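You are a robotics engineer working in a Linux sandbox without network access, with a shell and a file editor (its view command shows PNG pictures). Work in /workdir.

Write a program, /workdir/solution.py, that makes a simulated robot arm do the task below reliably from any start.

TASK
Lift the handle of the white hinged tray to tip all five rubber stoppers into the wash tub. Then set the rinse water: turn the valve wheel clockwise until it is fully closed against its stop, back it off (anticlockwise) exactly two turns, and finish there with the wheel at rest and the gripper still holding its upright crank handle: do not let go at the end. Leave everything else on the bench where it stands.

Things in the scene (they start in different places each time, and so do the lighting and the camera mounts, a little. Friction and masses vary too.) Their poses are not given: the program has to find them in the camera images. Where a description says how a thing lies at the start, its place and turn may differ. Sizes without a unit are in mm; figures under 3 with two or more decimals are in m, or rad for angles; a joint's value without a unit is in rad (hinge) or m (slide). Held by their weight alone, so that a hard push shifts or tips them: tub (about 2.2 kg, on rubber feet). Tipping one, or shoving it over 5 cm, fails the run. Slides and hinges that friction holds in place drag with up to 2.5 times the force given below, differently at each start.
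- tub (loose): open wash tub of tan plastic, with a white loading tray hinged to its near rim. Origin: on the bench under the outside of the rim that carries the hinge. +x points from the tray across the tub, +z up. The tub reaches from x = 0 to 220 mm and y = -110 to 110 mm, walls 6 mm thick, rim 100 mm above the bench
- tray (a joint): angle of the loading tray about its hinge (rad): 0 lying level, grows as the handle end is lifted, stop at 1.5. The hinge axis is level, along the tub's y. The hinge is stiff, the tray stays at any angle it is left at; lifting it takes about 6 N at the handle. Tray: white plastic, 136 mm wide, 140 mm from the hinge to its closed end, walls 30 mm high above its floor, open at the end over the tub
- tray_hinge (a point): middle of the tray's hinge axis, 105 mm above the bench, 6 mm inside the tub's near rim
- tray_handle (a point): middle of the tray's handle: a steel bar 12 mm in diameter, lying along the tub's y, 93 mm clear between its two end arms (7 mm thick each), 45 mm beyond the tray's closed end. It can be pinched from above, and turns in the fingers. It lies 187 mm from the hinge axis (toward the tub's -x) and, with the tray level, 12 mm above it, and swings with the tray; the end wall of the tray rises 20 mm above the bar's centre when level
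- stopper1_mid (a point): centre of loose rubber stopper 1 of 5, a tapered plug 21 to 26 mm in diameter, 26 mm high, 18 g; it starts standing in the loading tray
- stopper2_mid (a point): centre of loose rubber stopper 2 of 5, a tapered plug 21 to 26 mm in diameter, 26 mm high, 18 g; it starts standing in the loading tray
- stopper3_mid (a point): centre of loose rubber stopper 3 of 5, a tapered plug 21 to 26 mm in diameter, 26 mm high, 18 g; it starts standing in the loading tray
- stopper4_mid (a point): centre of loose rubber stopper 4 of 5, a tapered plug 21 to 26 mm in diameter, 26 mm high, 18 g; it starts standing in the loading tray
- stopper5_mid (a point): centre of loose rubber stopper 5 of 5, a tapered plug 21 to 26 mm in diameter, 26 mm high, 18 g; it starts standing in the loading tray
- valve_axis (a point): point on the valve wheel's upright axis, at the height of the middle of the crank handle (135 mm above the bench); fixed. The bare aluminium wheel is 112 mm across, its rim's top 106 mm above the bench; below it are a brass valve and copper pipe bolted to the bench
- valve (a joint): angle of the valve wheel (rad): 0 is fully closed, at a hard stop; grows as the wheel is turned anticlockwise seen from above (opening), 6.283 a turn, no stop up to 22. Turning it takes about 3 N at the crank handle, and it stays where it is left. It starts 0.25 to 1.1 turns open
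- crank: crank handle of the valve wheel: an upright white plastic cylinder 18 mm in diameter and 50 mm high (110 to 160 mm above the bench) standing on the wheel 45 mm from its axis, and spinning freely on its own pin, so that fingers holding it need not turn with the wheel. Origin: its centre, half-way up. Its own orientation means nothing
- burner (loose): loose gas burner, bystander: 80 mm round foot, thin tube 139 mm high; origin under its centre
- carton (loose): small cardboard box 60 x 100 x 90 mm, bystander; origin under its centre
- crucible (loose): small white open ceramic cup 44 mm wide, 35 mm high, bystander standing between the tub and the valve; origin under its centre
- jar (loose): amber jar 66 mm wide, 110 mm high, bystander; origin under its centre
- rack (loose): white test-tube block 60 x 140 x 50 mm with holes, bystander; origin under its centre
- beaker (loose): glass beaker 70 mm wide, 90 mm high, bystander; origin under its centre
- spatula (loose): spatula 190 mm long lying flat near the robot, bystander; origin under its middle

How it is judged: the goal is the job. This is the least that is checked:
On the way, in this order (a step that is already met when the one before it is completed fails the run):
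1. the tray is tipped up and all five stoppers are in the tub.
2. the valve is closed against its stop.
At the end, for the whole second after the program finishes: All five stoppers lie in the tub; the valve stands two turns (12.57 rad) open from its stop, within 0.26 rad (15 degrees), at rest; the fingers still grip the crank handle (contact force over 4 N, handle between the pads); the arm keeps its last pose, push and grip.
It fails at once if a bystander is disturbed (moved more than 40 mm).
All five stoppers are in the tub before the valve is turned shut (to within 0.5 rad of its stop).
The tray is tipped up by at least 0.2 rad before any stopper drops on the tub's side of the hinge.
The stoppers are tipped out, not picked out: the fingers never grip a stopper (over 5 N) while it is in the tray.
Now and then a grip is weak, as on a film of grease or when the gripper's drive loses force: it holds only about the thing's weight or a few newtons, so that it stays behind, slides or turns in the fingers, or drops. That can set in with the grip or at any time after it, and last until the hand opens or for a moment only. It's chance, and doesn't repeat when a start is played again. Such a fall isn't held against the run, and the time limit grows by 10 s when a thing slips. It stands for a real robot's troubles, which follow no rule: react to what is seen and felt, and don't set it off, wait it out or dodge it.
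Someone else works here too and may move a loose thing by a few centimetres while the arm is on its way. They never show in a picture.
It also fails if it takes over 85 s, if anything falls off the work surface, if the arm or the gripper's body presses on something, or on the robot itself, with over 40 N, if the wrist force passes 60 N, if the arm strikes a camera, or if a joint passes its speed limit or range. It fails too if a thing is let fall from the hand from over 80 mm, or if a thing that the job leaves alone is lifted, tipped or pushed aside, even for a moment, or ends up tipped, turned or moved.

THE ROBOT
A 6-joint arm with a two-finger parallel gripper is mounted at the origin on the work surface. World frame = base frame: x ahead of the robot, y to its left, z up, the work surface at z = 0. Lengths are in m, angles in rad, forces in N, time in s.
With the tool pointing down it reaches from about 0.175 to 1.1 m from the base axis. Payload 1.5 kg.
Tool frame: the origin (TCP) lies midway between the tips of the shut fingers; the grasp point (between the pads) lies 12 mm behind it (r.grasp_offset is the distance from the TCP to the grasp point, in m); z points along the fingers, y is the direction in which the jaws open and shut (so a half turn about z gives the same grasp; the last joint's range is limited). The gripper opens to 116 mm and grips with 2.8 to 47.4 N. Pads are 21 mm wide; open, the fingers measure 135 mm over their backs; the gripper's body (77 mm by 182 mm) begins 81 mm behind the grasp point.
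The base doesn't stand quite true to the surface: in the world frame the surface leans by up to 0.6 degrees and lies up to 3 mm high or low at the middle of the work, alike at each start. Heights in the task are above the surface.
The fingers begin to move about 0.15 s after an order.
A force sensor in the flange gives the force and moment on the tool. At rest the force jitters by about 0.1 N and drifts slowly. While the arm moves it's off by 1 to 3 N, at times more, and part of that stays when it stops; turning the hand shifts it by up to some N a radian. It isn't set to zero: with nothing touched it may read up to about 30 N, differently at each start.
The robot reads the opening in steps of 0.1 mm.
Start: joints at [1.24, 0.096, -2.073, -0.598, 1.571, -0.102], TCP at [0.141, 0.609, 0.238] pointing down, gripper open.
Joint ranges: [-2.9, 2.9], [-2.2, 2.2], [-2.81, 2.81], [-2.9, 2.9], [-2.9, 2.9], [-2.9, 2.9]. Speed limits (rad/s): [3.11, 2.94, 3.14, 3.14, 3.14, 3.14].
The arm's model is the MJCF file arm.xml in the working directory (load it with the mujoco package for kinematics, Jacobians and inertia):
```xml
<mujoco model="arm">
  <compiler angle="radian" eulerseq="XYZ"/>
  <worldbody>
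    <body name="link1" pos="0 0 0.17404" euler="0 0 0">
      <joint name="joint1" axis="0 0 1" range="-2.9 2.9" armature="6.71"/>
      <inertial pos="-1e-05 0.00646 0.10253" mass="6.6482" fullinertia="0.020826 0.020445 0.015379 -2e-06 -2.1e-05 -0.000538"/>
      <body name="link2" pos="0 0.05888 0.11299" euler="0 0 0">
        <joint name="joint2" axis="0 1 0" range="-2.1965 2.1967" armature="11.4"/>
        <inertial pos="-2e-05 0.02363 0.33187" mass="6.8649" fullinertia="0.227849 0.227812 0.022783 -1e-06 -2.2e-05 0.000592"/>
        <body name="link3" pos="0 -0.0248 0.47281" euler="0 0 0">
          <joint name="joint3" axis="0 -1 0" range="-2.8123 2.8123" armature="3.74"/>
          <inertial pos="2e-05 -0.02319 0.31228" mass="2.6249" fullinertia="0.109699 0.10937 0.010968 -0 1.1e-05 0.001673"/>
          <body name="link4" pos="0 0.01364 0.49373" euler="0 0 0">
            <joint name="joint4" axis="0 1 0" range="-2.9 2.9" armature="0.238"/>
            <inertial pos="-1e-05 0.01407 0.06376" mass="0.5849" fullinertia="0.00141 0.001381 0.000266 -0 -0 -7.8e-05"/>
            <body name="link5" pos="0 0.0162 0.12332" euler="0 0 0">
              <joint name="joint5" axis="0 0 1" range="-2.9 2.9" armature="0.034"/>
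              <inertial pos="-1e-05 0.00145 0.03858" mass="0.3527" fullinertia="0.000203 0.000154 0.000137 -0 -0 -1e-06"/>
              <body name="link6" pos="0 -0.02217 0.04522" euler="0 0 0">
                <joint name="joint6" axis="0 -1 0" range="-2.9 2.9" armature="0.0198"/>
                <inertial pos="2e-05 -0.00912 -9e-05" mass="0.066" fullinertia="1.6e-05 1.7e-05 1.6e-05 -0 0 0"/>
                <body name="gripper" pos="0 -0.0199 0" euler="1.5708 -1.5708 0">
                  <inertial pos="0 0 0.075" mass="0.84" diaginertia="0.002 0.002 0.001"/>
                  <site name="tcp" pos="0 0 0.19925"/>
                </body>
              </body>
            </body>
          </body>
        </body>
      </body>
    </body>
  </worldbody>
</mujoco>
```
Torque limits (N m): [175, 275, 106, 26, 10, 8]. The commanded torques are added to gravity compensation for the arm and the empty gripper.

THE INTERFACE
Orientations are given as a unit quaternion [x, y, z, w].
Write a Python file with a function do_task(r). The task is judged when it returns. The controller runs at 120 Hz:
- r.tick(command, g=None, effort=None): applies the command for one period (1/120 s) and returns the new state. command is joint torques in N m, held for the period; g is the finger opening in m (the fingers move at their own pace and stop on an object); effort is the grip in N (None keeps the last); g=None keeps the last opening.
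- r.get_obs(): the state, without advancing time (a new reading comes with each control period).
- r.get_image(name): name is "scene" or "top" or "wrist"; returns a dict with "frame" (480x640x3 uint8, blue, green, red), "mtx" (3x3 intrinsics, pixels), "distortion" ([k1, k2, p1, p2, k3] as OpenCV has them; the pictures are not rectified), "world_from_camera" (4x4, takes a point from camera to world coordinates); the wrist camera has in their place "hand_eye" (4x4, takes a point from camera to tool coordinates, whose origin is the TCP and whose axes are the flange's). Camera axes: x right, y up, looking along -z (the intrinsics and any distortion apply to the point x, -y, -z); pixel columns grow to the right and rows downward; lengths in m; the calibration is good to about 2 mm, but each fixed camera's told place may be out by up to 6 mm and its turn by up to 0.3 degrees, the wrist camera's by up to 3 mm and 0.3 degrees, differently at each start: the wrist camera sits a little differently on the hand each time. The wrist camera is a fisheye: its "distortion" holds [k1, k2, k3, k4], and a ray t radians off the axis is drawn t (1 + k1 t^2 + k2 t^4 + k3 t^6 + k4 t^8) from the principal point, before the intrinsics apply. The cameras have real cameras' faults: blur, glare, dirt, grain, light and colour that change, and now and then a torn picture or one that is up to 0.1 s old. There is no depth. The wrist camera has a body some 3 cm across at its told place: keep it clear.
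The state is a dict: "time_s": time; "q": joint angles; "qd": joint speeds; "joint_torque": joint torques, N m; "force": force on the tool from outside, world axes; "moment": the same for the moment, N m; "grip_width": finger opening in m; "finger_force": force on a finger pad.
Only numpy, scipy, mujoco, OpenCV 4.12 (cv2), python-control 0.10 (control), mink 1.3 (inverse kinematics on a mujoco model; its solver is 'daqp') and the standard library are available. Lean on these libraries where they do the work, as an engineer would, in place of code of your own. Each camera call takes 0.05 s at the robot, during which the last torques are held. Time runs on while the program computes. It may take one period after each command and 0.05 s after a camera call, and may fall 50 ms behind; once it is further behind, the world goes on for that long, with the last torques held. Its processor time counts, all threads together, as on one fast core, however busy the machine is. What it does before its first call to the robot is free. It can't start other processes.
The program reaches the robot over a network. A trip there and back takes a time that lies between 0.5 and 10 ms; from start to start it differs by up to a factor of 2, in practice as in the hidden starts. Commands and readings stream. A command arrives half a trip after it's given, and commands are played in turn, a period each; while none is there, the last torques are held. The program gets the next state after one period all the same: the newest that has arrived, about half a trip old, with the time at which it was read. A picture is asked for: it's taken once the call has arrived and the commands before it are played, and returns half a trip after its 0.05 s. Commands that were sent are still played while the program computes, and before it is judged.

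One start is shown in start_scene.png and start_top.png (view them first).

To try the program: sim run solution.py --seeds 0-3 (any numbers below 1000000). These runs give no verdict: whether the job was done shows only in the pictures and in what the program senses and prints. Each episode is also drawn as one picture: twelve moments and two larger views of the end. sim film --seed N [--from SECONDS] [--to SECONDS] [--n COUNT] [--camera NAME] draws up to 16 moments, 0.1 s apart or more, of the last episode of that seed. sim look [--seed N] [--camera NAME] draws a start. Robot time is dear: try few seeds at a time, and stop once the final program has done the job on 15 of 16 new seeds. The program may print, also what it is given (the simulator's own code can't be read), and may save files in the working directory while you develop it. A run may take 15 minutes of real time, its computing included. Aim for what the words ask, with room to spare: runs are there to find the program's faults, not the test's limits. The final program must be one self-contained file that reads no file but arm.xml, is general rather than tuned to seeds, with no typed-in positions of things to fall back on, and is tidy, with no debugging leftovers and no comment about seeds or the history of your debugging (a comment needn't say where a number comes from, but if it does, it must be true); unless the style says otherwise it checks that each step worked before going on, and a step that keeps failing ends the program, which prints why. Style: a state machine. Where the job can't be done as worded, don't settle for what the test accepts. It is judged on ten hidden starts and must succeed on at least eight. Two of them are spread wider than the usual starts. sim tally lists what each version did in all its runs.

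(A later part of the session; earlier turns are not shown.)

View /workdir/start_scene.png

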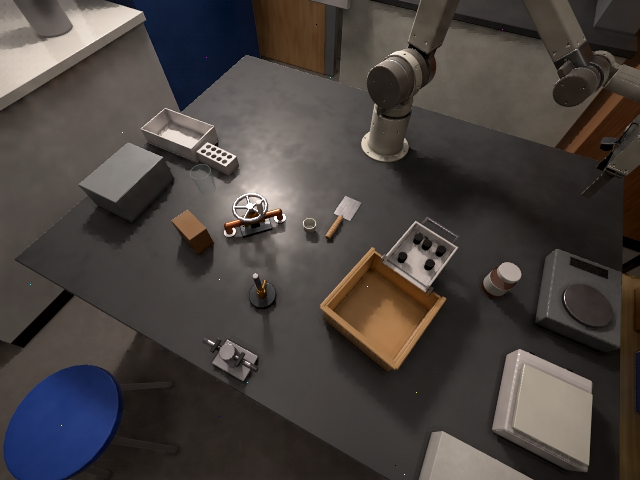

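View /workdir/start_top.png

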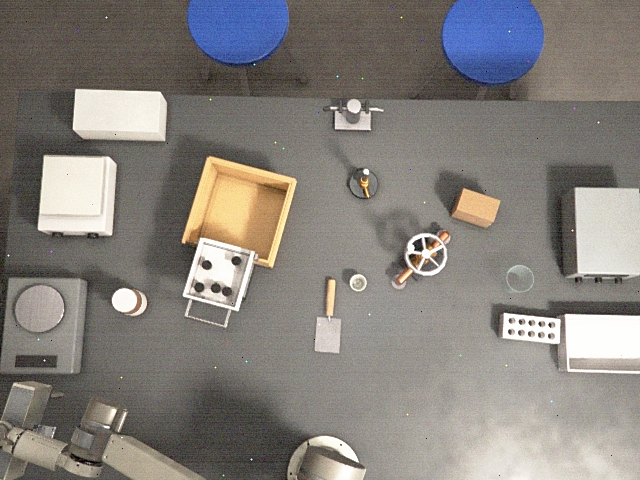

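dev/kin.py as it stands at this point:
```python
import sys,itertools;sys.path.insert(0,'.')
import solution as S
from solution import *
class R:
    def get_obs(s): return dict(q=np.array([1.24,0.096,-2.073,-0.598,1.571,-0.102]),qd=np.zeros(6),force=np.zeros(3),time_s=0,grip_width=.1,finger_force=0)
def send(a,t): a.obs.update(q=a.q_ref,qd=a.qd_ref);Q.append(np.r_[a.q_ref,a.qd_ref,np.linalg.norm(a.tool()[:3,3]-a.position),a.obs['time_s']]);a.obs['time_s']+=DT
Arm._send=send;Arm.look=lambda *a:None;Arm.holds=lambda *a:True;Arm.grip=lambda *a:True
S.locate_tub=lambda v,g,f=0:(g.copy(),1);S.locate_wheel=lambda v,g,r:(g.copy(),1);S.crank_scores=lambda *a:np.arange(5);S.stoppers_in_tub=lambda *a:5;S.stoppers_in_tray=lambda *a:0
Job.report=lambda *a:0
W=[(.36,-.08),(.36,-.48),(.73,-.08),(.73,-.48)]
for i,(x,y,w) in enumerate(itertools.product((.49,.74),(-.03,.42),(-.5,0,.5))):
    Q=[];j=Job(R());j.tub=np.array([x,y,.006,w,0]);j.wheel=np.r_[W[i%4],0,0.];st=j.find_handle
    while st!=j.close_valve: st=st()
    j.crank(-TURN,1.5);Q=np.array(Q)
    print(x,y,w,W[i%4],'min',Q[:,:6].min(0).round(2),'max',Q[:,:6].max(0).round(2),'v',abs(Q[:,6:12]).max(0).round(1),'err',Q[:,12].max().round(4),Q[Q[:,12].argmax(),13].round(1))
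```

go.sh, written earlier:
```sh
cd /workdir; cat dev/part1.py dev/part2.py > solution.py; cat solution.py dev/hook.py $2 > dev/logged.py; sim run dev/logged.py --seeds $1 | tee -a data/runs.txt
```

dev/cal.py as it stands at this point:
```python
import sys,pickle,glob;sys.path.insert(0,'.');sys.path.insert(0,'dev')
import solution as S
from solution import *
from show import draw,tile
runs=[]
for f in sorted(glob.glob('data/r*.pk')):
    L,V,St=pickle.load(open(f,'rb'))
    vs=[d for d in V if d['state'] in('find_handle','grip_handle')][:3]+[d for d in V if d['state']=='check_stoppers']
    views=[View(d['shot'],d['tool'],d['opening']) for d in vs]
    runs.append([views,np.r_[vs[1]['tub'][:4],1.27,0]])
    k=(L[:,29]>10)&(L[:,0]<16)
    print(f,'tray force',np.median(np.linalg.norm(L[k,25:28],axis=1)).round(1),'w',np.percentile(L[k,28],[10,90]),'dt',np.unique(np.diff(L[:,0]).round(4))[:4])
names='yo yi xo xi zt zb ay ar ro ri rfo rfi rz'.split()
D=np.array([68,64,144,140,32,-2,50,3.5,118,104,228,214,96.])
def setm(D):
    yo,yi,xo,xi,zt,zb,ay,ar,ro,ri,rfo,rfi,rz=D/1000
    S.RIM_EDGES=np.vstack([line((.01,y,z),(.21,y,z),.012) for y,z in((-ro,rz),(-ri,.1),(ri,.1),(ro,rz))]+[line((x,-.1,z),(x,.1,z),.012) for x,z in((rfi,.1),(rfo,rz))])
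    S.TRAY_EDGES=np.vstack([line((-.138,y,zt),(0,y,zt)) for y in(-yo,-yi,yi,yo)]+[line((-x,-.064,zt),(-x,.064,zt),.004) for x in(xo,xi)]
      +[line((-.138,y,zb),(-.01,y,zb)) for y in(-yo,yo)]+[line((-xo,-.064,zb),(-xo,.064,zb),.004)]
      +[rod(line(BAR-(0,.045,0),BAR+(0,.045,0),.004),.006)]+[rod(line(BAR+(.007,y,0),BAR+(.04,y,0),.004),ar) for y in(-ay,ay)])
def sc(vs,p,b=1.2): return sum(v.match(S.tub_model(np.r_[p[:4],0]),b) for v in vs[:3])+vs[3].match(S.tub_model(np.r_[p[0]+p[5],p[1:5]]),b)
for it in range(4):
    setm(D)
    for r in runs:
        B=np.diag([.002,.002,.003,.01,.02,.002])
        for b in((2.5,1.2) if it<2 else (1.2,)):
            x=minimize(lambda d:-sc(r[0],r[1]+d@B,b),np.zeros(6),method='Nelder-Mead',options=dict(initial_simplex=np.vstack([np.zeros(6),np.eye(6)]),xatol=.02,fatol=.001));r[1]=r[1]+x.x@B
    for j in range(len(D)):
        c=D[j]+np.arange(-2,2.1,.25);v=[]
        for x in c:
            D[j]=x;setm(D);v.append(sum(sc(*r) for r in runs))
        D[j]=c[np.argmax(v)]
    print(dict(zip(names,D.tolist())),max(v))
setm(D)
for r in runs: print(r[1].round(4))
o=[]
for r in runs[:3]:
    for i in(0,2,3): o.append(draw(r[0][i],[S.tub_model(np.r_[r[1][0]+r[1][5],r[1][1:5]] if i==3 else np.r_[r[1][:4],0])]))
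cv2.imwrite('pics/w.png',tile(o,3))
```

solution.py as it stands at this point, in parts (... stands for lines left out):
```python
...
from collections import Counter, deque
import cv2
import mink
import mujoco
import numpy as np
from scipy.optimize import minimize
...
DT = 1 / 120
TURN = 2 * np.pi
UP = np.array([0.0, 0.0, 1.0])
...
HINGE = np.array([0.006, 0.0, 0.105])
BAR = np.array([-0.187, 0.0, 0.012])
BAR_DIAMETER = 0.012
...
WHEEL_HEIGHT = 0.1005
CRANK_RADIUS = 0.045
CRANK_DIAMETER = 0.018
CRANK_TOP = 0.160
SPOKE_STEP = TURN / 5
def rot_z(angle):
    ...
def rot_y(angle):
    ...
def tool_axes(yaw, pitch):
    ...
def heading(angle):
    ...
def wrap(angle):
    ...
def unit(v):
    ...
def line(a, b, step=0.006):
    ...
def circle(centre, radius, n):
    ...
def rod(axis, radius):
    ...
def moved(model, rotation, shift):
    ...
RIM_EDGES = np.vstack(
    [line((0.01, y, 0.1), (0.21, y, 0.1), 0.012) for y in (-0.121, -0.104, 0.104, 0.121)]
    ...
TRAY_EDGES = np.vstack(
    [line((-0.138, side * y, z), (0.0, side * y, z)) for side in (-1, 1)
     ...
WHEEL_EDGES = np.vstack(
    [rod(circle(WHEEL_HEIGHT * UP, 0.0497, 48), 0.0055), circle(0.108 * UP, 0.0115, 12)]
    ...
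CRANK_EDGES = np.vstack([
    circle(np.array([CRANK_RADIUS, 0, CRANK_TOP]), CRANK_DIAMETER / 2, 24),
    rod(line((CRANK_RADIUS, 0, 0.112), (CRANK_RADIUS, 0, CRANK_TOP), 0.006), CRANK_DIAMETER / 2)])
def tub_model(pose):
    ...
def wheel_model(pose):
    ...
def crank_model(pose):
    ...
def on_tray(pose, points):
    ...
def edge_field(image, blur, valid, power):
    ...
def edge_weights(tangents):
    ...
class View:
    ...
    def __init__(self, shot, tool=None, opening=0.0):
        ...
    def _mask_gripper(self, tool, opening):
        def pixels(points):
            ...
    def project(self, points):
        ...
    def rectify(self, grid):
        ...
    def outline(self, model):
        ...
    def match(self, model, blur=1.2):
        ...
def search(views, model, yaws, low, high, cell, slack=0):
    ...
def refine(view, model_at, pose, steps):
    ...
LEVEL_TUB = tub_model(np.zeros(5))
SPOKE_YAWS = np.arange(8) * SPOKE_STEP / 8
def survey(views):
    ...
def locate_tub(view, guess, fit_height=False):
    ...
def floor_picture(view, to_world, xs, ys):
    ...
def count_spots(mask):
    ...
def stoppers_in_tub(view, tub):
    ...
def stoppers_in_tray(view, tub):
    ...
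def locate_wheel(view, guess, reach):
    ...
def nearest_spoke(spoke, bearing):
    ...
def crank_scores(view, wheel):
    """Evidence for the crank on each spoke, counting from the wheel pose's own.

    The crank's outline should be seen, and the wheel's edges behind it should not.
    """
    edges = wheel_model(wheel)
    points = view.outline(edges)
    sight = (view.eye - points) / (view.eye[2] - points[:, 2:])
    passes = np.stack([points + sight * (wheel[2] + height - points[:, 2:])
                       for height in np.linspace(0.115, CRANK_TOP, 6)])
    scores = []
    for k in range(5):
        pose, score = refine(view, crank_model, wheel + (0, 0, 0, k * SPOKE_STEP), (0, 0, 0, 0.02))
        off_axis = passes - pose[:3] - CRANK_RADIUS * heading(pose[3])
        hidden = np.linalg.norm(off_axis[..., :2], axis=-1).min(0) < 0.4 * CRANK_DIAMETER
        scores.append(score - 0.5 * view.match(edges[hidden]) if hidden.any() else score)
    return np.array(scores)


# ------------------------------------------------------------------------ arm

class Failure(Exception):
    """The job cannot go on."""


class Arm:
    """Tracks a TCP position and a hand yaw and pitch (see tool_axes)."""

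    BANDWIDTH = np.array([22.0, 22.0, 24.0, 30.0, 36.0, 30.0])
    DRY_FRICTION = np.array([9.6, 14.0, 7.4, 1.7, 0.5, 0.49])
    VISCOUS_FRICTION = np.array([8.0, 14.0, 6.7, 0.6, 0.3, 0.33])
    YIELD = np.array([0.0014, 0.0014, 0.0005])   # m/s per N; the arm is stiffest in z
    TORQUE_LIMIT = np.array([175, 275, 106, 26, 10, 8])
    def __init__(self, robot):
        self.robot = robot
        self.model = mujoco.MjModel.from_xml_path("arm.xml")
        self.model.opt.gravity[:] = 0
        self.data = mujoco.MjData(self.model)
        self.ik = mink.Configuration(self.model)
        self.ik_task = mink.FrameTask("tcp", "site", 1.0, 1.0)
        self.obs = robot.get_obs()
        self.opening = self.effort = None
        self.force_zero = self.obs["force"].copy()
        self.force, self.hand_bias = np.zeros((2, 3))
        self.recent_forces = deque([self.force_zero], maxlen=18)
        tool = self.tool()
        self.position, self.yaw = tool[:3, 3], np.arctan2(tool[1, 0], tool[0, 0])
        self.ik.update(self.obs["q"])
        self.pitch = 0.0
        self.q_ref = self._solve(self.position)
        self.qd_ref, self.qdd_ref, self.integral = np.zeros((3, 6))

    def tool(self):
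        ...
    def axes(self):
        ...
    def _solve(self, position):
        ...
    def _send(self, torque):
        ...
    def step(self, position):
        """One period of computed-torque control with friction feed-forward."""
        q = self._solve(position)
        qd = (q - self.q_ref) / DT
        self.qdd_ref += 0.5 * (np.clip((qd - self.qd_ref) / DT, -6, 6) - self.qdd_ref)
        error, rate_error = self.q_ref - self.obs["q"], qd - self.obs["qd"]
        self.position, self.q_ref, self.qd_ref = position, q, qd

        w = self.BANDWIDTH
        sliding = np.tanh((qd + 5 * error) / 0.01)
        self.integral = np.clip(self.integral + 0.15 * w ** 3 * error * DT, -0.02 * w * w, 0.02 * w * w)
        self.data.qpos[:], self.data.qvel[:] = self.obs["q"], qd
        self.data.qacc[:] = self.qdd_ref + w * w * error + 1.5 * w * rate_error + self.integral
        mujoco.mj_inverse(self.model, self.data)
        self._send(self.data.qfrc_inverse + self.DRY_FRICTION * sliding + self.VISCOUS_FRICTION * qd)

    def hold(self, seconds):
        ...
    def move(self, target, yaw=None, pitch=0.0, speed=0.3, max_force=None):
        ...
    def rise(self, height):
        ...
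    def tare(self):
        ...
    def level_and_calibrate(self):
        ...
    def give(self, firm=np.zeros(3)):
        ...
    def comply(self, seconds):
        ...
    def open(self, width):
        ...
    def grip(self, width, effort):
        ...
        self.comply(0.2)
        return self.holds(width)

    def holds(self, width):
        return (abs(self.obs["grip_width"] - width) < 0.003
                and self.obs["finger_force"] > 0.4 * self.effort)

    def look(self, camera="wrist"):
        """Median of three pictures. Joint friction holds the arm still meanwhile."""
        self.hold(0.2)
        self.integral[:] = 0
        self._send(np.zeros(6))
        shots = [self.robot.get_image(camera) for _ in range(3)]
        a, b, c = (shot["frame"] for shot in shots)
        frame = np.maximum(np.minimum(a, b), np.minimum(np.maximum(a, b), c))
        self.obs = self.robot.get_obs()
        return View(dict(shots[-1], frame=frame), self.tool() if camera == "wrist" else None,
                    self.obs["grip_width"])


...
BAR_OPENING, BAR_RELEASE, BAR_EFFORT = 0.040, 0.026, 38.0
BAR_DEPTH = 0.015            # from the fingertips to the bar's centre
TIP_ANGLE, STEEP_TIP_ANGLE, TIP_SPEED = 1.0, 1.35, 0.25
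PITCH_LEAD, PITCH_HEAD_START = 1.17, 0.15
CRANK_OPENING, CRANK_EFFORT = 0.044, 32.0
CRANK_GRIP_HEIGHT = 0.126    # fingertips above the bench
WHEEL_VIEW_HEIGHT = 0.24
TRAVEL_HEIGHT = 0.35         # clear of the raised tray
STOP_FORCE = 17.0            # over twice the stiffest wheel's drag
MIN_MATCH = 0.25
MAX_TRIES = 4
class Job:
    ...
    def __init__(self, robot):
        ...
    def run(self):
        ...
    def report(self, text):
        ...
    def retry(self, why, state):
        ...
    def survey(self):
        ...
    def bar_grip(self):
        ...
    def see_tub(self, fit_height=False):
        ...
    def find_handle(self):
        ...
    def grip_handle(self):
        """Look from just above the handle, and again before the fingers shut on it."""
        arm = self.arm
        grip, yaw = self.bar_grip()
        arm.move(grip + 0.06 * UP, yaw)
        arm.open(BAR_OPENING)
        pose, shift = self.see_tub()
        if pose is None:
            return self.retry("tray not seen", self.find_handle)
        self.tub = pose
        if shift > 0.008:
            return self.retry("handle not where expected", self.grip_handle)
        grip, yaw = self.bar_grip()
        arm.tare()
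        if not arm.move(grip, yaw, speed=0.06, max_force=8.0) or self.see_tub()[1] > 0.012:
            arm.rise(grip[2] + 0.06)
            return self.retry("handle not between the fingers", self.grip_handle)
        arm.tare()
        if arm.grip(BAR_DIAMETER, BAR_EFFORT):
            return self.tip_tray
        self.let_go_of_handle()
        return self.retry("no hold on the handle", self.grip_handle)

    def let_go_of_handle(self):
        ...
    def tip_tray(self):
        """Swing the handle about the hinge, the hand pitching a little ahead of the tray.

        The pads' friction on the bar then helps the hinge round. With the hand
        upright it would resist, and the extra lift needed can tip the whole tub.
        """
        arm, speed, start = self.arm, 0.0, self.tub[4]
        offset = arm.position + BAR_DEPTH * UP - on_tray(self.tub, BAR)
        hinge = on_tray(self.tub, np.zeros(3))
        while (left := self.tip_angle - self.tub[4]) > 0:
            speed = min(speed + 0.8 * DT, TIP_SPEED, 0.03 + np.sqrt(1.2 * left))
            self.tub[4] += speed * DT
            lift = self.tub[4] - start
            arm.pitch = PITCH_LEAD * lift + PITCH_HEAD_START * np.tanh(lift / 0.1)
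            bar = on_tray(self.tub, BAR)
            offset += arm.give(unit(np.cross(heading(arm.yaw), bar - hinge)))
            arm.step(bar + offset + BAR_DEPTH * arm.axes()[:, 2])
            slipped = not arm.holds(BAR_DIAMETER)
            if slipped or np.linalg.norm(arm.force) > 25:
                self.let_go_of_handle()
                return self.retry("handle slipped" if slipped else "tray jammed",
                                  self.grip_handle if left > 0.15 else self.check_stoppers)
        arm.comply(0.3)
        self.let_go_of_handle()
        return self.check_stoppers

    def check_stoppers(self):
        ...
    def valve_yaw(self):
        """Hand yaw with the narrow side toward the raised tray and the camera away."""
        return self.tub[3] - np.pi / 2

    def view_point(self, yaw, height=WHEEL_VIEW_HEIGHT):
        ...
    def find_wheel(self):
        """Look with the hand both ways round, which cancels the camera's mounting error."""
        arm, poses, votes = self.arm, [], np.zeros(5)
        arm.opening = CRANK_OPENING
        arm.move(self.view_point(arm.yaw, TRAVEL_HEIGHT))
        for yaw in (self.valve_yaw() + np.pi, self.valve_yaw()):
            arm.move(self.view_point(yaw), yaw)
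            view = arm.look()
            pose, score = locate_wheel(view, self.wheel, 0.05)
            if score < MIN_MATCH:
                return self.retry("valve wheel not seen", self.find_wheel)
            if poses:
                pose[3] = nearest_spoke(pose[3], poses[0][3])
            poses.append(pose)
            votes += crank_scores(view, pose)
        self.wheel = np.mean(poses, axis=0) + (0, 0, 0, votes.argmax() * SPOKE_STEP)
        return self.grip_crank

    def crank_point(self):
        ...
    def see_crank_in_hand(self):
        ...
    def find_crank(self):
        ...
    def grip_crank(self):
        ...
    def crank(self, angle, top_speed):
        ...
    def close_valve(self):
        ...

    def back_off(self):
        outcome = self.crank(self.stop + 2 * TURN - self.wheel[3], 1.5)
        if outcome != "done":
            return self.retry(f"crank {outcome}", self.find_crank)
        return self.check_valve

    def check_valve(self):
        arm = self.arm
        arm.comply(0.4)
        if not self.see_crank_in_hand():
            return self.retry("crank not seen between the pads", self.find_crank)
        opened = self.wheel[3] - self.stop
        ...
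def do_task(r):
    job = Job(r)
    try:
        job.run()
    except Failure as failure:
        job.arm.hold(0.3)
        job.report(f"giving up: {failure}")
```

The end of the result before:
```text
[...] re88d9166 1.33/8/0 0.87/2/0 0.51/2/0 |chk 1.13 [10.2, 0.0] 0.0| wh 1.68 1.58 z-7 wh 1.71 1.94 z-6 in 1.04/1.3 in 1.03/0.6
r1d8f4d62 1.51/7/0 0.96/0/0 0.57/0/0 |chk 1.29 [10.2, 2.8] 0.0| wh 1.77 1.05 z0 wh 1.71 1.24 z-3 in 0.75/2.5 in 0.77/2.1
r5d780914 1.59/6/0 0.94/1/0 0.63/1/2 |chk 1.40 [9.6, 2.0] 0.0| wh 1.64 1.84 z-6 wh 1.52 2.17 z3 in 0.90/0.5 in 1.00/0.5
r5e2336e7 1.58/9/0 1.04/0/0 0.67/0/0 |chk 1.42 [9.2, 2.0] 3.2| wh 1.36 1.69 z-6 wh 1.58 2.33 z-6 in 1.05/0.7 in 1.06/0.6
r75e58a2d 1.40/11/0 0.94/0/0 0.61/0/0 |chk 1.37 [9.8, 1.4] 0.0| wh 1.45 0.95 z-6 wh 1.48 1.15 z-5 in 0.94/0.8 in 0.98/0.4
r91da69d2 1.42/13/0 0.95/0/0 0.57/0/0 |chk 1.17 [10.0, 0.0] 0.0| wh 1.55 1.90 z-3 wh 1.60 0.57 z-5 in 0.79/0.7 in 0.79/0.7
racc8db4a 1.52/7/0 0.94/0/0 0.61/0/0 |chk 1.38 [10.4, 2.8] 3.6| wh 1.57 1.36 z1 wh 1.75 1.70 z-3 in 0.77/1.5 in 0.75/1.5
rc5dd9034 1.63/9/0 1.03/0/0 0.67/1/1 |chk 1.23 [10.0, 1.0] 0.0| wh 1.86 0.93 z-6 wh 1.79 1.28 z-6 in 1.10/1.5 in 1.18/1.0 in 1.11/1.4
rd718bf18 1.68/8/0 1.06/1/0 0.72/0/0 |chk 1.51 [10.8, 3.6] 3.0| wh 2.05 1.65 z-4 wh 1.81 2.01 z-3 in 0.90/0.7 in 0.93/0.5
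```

```bash
cd /workdir; python - <<'E'
s=open('dev/part2.py').read()
def rep(a,b):
    global s
    assert s.count(a)==1,(a,s.count(a)); s=s.replace(a,b)
rep('''        self.model.opt.gravity[:] = 0
''','''        self.model.opt.gravity[:] = 0
        self.model.opt.disableflags |= mujoco.mjtDisableBit.mjDSBL_CONSTRAINT
        self.model.jnt_range[:] += (0.02, -0.02)
''')
rep('"site", 1.0, 1.0)','"site", position_cost=30.0, orientation_cost=1.0)')
rep('''        self.qdd_ref += 0.5''','''        if abs(qd).max() > self.SPEED_LIMIT:
            self.ik.update(self.q_ref)
            raise Failure("a pose is out of the arm's reach")
        self.qdd_ref += 0.5''')
rep("    TORQUE_LIMIT =","    SPEED_LIMIT = 2.8\n    TORQUE_LIMIT =")
rep('''        return self.tub[3] - np.pi / 2
''','''        wrist_limit = np.arctan2(self.wheel[1], self.wheel[0]) + 0.9
        return min(self.tub[3], wrist_limit) - np.pi / 2
''')
rep('''        arm.tare()
        if arm.grip(BAR_DIAMETER''','''        # At a distant tub the hand starts leaning back, to stay in reach as it pitches.
        lean = np.interp(np.linalg.norm(self.tub[:2]), (0.72, 0.84), (0, -0.45))
        if lean and self.tub[4] < 0.3:
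            arm.move(on_tray(self.tub, BAR) + BAR_DEPTH * tool_axes(yaw, lean)[:, 2], pitch=lean)
        arm.tare()
        if arm.grip(BAR_DIAMETER''')
rep('''        arm, speed, start = self.arm, 0.0, self.tub[4]
        offset = arm.position + BAR_DEPTH * UP - on_tray(self.tub, BAR)
''','''        arm, speed = self.arm, 0.0
        start, lean = self.tub[4], arm.pitch
        offset = arm.position - BAR_DEPTH * arm.axes()[:, 2] - on_tray(self.tub, BAR)
''')
rep("arm.pitch = PITCH_LEAD","arm.pitch = lean + PITCH_LEAD")
rep("        job.arm.hold(0.3)\n        job.report(f\"giving up: {failure}\")\n","        job.report(f\"giving up: {failure}\")\n        job.arm.rest()\n")
rep('''    def look(self, camera="wrist"):
        """Median of three pictures. Joint friction holds the arm still meanwhile."""
        self.hold(0.2)
        self.integral[:] = 0
        self._send(np.zeros(6))
''','''    def rest(self):
        """Take the torques off; joint friction then holds the arm still."""
        self.integral[:] = 0
        self._send(np.zeros(6))

    def look(self, camera="wrist"):
        """The median of three pictures, taken at rest."""
        self.hold(0.2)
        self.rest()
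''')
rep("            self.ik.update(self.q_ref)\n","")
open('dev/part2.py','w').write(s)
E
cat dev/part1.py dev/part2.py > solution.py; OPENBLAS_NUM_THREADS=1 python dev/kin.py
cat > dev/depth.py <<'E'
import sys,pickle,glob;sys.path.insert(0,'.')
import solution as SS
from solution import *
F=[];r0=SS.refine
def rf(*a): o=r0(*a);F.append(o);return o
SS.refine=rf
for f in sorted(sum([glob.glob(a) for a in sys.argv[1:]],[])):
    L,V,S=pickle.load(open(f,'rb'));t=f[-12:-3]
    H=[d for d in V if 'handle' in d['state']];vs=[View(d['shot'],d['tool'],d['opening']) for d in H[:3]]
    p=locate_tub(vs[0],H[0]['tub'],True)[0];p=locate_tub(vs[1],p)[0]
    for dx in((0,0),(.02,0),(-.02,0),(.04,.01),(0,.035)):
        g=p+np.r_[rot_z(p[3])[:2,:2]@dx,0,0,0];locate_tub(vs[2],g);a,b=F[-2:]
        t+=' | %.2f %2.0f %.2f %2.0f'%(a[1],1e3*np.linalg.norm(on_tray(a[0],BAR)-on_tray(g,BAR)),b[1],1e3*np.linalg.norm(on_tray(b[0],BAR)-on_tray(g,BAR)))
    print(t)
E
OPENBLAS_NUM_THREADS=1 python dev/depth.py 'data/old/*.pk' 'data/r*.pk'
```

```text
0.49 -0.03 -0.5 (0.36, -0.08) min [-0.52 -0.72 -2.79 -0.9   1.57 -1.55] max [ 1.24  0.39 -1.63  0.86  1.92  1.8 ] v [1.7 1.  0.7 1.4 0.6 2.2] err 0.0 22.3
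0.49 -0.03 0 (0.36, -0.48) min [-1.11 -0.66 -2.79 -0.9   1.35 -2.63] max [ 1.24  0.42 -1.59  0.88  1.83  0.64] v [1.5 0.9 0.7 1.3 0.7 2.1] err 0.0003 6.4
0.49 -0.03 0.5 (0.73, -0.08) min [-0.54 -0.48 -2.75 -0.93  1.02 -2.61] max [ 1.24  0.53 -1.65  0.82  1.77  0.94] v [1.3 0.8 0.7 1.2 0.9 2.1] err 0.0 1.3
0.49 0.42 -0.5 (0.73, -0.48) min [-0.71 -0.06 -2.24 -0.92  1.57 -1.76] max [ 1.24  0.77 -1.3   0.77  2.47  1.47] v [1.1 0.6 0.7 1.2 1.1 2.1] err 0.0 0.7
0.49 0.42 0 (0.36, -0.08) min [-0.52 -0.65 -2.79 -0.96  1.57 -2.04] max [ 1.24  0.64 -1.25  0.97  2.06  1.3 ] v [1.2 0.9 0.8 1.7 0.9 2.2] err 0.0 22.2
0.49 0.42 0.5 (0.36, -0.48) min [-1.11 -0.34 -2.5  -0.98  1.49 -2.88] max [ 1.24  0.73 -1.11  1.05  1.84  0.64] v [1.1 0.8 0.9 1.8 0.7 2.3] err 0.0003 16.4
0.74 -0.03 -0.5 (0.73, -0.08) min [-0.26 -0.16 -2.29 -1.04  1.53 -1.47] max [ 1.24  0.88 -0.83  1.1   1.88  1.94] v [1.3 0.8 1.  1.5 0.4 2.1] err 0.0 1.2
0.74 -0.03 0 (0.73, -0.48) min [-0.71 -0.18 -2.35 -1.07  1.42 -2.25] max [ 1.24  0.93 -0.73  1.15  1.79  0.97] v [1.2 0.9 1.1 1.6 0.4 2.1] err 0.0 1.3
0.74 -0.03 0.5 (0.36, -0.08) min [-0.52 -0.64 -2.79 -1.01  1.06 -2.51] max [ 1.24  0.85 -0.88  1.05  1.74  0.8 ] v [1.1 1.2 1.2 1.5 0.8 2.1] err 0.0 24.0
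0.74 0.42 -0.5 (0.36, -0.48) min [-1.11 -0.19 -2.31 -1.03  1.14 -2.15] max [ 1.24  0.71 -1.03  0.51  2.21  1.11] v [1.1 0.7 1.  1.2 1.2 2.1] err 0.0 0.8
0.74 0.42 0 (0.73, -0.08) min [-0.26  0.07 -2.14 -1.45  1.31 -1.81] max [ 1.24  0.87 -0.72  0.82  1.91  1.44] v [1.1 0.9 1.2 1.8 0.8 2.1] err 0.0 0.8
0.74 0.42 0.5 (0.73, -0.48) min [-0.71  0.06 -2.25 -1.61  1.47 -2.74] max [ 1.24  0.94 -0.59  0.91  1.8   0.65] v [1.  0.9 1.4 2.2 0.6 2.1] err 0.0 0.9
r3bfce6a6 | 0.58  0 0.58  0 | 0.26  1 0.58 20 | 0.42 11 0.58 20 | 0.26  9 0.58 41 | 0.37  7 0.58 35
r46612d65 | 0.66  0 0.66  0 | 0.26  1 0.66 20 | 0.47  9 0.66 20 | 0.15  4 0.66 42 | 0.36  2 0.66 35
r48d32347 | 0.68  0 0.61  5 | 0.35  2 0.68 20 | 0.68 20 0.61 15 | 0.26 12 0.61 46 | 0.29  1 0.61 35
r7e7e3cc9 | 0.72  1 0.72  1 | 0.37  1 0.72 19 | 0.34  1 0.72 21 | 0.23 12 0.72 40 | 0.38  3 0.72 35
r86cfc59f | 0.38  1 0.38  1 | 0.19  1 0.41 68 | 0.34  5 0.38 21 | 0.08 11 0.38 41 | 0.18  1 0.41 60
r93bf93c8 | 0.62  0 0.62  0 | 0.30  2 0.62 20 | 0.28  1 0.62 20 | 0.13  3 0.62 41 | 0.35  2 0.62 35
ra99d7dbf | 0.48  0 0.46  1 | 0.23  2 0.48 20 | 0.23  1 0.48 20 | 0.12  4 0.48 41 | 0.22  1 0.48 35
re88d9166 | 0.55  0 0.55  0 | 0.24  2 0.55 20 | 0.35  9 0.55 20 | 0.21 14 0.55 41 | 0.28  4 0.55 35
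r1d8f4d62 | 0.58  0 0.58  0 | 0.58 20 0.58 20 | 0.27  0 0.58 20 | 0.12  2 0.58 41 | 0.23  2 0.58 35
r5d780914 | 0.63  1 0.59  2 | 0.48 10 0.59 22 | 0.59 18 0.63 20 | 0.20  2 0.59 43 | 0.23  4 0.59 35
r5e2336e7 | 0.68  0 0.68  0 | 0.68 20 0.68 20 | 0.52 11 0.68 20 | 0.21  3 0.68 41 | 0.35  2 0.68 35
r75e58a2d | 0.61  0 0.61  0 | 0.31  3 0.61 20 | 0.27  3 0.61 20 | 0.25 10 0.61 41 | 0.27  4 0.61 35
r91da69d2 | 0.57  0 0.57  0 | 0.57 20 0.57 20 | 0.26  1 0.57 20 | 0.22  9 0.57 41 | 0.25  2 0.56 35
racc8db4a | 0.61  0 0.61  0 | 0.28  2 0.62 20 | 0.61 20 0.62 20 | 0.25 10 0.62 41 | 0.30  1 0.62 35
rc5dd9034 | 0.67  1 0.69  0 | 0.69 20 0.69 20 | 0.34  0 0.68 20 | 0.10  4 0.69 41 | 0.33  1 0.69 35
rd718bf18 | 0.72  0 0.72  0 | 0.56 10 0.72 20 | 0.38  0 0.72 20 | 0.18  3 0.72 41 | 0.30  1 0.72 35
```

```bash
cd /workdir; sed -i 's/1.05 \* here/1.2 * here/; s/arm.move(self.view_point(arm.yaw, TRAVEL_HEIGHT))/first_yaw = self.valve_yaw() + np.pi\n        arm.move(self.view_point(first_yaw, TRAVEL_HEIGHT), first_yaw)/; s/for yaw in (self.valve_yaw() + np.pi, self.valve_yaw())/for yaw in (first_yaw, self.valve_yaw())/' dev/part2.py
cat > dev/inj.py <<'E'
class _Rob:
    def __init__(s,r,plan): s.r,s.plan,s.on=r,list(plan),None
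    def get_image(s,n): return s.r.get_image(n)
    def _f(s,o,e=30):
        o=dict(o)
        if s.on and s.on[0]=='grease' and o['finger_force']>1: o['finger_force']=30.
        return o
    def get_obs(s): return s._f(s.r.get_obs())
    def tick(s,tau,g,e):
        t=s.r.get_obs()['time_s']
        if s.on and (g>0 or t>s.on[1]): s.on=None
        if not s.on and s.plan and _S[-1][1]==s.plan[0][0] and t-_S[-1][0]>s.plan[0][1]:
            p=s.plan.pop(0);s.on=(p[2],t+p[3]);print('   inject',round(t,1),p)
        return s._f(s.r.tick(tau,g,2.8 if s.on else e))
_do1=do_task
def do_task(r): _do1(_Rob(r,PLAN))
E
(cat dev/inj.py; echo "PLAN=[('tip_tray',1.4,'grease',99),('close_valve',.5,'grease',99),('back_off',4,'grease',99)]") > dev/xa.py
(cat dev/inj.py; cat <<'E'
PLAN=[('tip_tray',0.1,'drive',99),('tip_tray',2.6,'drive',.3),('check_valve',.1,'drive',99)]
E
) > dev/xb.py
cat > dev/xc.py <<'E'
_st=Job.see_tub;_n=[0]
def _see(s,fit_height=False):
    p,d=_st(s,fit_height);_n[0]+=1
    if _n[0]==1: p=p+(.03,-.03,0,.1,0)
    if _n[0]==3: p=p+(-.022,.01,0,0,0)
    return p,d
Job.see_tub=_see
_cs=crank_scores;_m=[0]
def crank_scores(v,w):
    _m[0]+=1;return np.roll(_cs(v,w),1 if _m[0]<=2 else 0)
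_si=stoppers_in_tub;_k=[0]
def stoppers_in_tub(v,t):
    _k[0]+=1;n=_si(v,t);print('   count',n);return n if _k[0]>3 else 4
E
sh dev/go.sh 16 dev/xa.py; sh dev/go.sh 17 dev/xb.py; sh dev/go.sh 18 dev/xc.py
```

```text
seed 16: ran (59.88 s, 1.82 s of it while the program computed)
  peaks (forces smoothed over 0.04 s; joint_speed as a share of its limit): {'wrist_N': 21.33, 'joint_speed': 0.67}
  printed:
       inject 10.8 ('tip_tray', 1.4, 'grease', 99)
     11.8 s  handle slipped; trying again
     23.1 s  five stoppers in the tub; tray at 1.01 rad, tub 1 mm from where it stood
       inject 32.6 ('close_valve', 0.5, 'grease', 99)
     32.6 s  crank slipped; trying again
     43.5 s  valve closed against its stop
       inject 47.5 ('back_off', 4, 'grease', 99)
     47.7 s  crank slipped; trying again
     58.6 s  done: valve 2.000 turns open, crank held with 32 N
    LOG r6e0d30b4 [(0.0, 'survey'), (0.7, 'find_handle'), (5.4, 'grip_handle'), (9.4, 'tip_tray'), (11.8, 'grip_handle'), (16.3, 'tip_tray'), (20.4, 'check_stoppers'), (23.1, 'find_wheel'), (29.2, 'grip_crank'), (32.0, 'close_valve'), (32.6, 'find_crank'), (34.6, 'grip_crank'), (37.4, 'close_valve'), (43.5, 'back_off'), (47.7, 'find_crank'), (49.7, 'grip_crank'), (52.5, 'back_off'), (57.7, 'check_valve')]
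seed 16 drawn, picture: /workdir/pics/film_47_16.png
1 run
seed 17: ran (58.76 s, 2.08 s of it while the program computed)
  peaks (forces smoothed over 0.04 s; joint_speed as a share of its limit): {'wrist_N': 20.88, 'joint_speed': 0.67}
  printed:
       inject 9.6 ('tip_tray', 0.1, 'drive', 99)
     10.5 s  handle slipped; trying again
       inject 16.8 ('tip_tray', 2.6, 'drive', 0.3)
     17.6 s  handle slipped; trying again
     27.4 s  five stoppers in the tub; tray at 0.95 rad, tub 5 mm from where it stood
     41.9 s  valve closed against its stop
       inject 50.9 ('check_valve', 0.1, 'drive', 99)
     51.7 s  crank not seen between the pads; trying again
     57.5 s  done: valve 2.002 turns open, crank held with 32 N
    LOG r64d8bd46 [(0.0, 'survey'), (0.7, 'find_handle'), (5.5, 'grip_handle'), (9.5, 'tip_tray'), (10.5, 'grip_handle'), (14.2, 'tip_tray'), (17.6, 'grip_handle'), (22.5, 'tip_tray'), (25.4, 'check_stoppers'), (27.4, 'find_wheel'), (33.5, 'grip_crank'), (36.4, 'close_valve'), (41.9, 'back_off'), (50.8, 'check_valve'), (51.7, 'find_crank'), (53.6, 'grip_crank'), (56.3, 'back_off'), (56.6, 'check_valve')]
seed 17 drawn, picture: /workdir/pics/film_48_17.png
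1 run
seed 18: ran (67.3 s, 3.21 s of it while the program computed)
  peaks (forces smoothed over 0.04 s; joint_speed as a share of its limit): {'wrist_N': 22.91, 'joint_speed': 0.67}
  printed:
      6.2 s  handle not where expected; trying again
      8.8 s  handle not between the fingers; trying again
      9.4 s  handle not where expected; trying again
       count 5
       count 5
       count 5
     24.2 s  five stoppers not seen in the tub; trying again
       count 5
     33.6 s  five stoppers in the tub; tray at 1.31 rad, tub 5 mm from where it stood
     42.6 s  no hold on the crank; trying again
     56.2 s  valve closed against its stop
     66.0 s  done: valve 2.005 turns open, crank held with 32 N
    LOG r56acef97 [(0.0, 'survey'), (0.7, 'find_handle'), (5.1, 'grip_handle'), (6.2, 'grip_handle'), (8.8, 'grip_handle'), (9.4, 'grip_handle'), (13.1, 'tip_tray'), (18.5, 'check_stoppers'), (24.2, 'grip_handle'), (29.1, 'tip_tray'), (31.7, 'check_stoppers'), (33.6, 'find_wheel'), (39.6, 'grip_crank'), (42.6, 'find_crank'), (44.5, 'grip_crank'), (47.3, 'close_valve'), (56.2, 'back_off'), (65.1, 'check_valve')]
seed 18 drawn, picture: /workdir/pics/film_49_18.png
1 run
```

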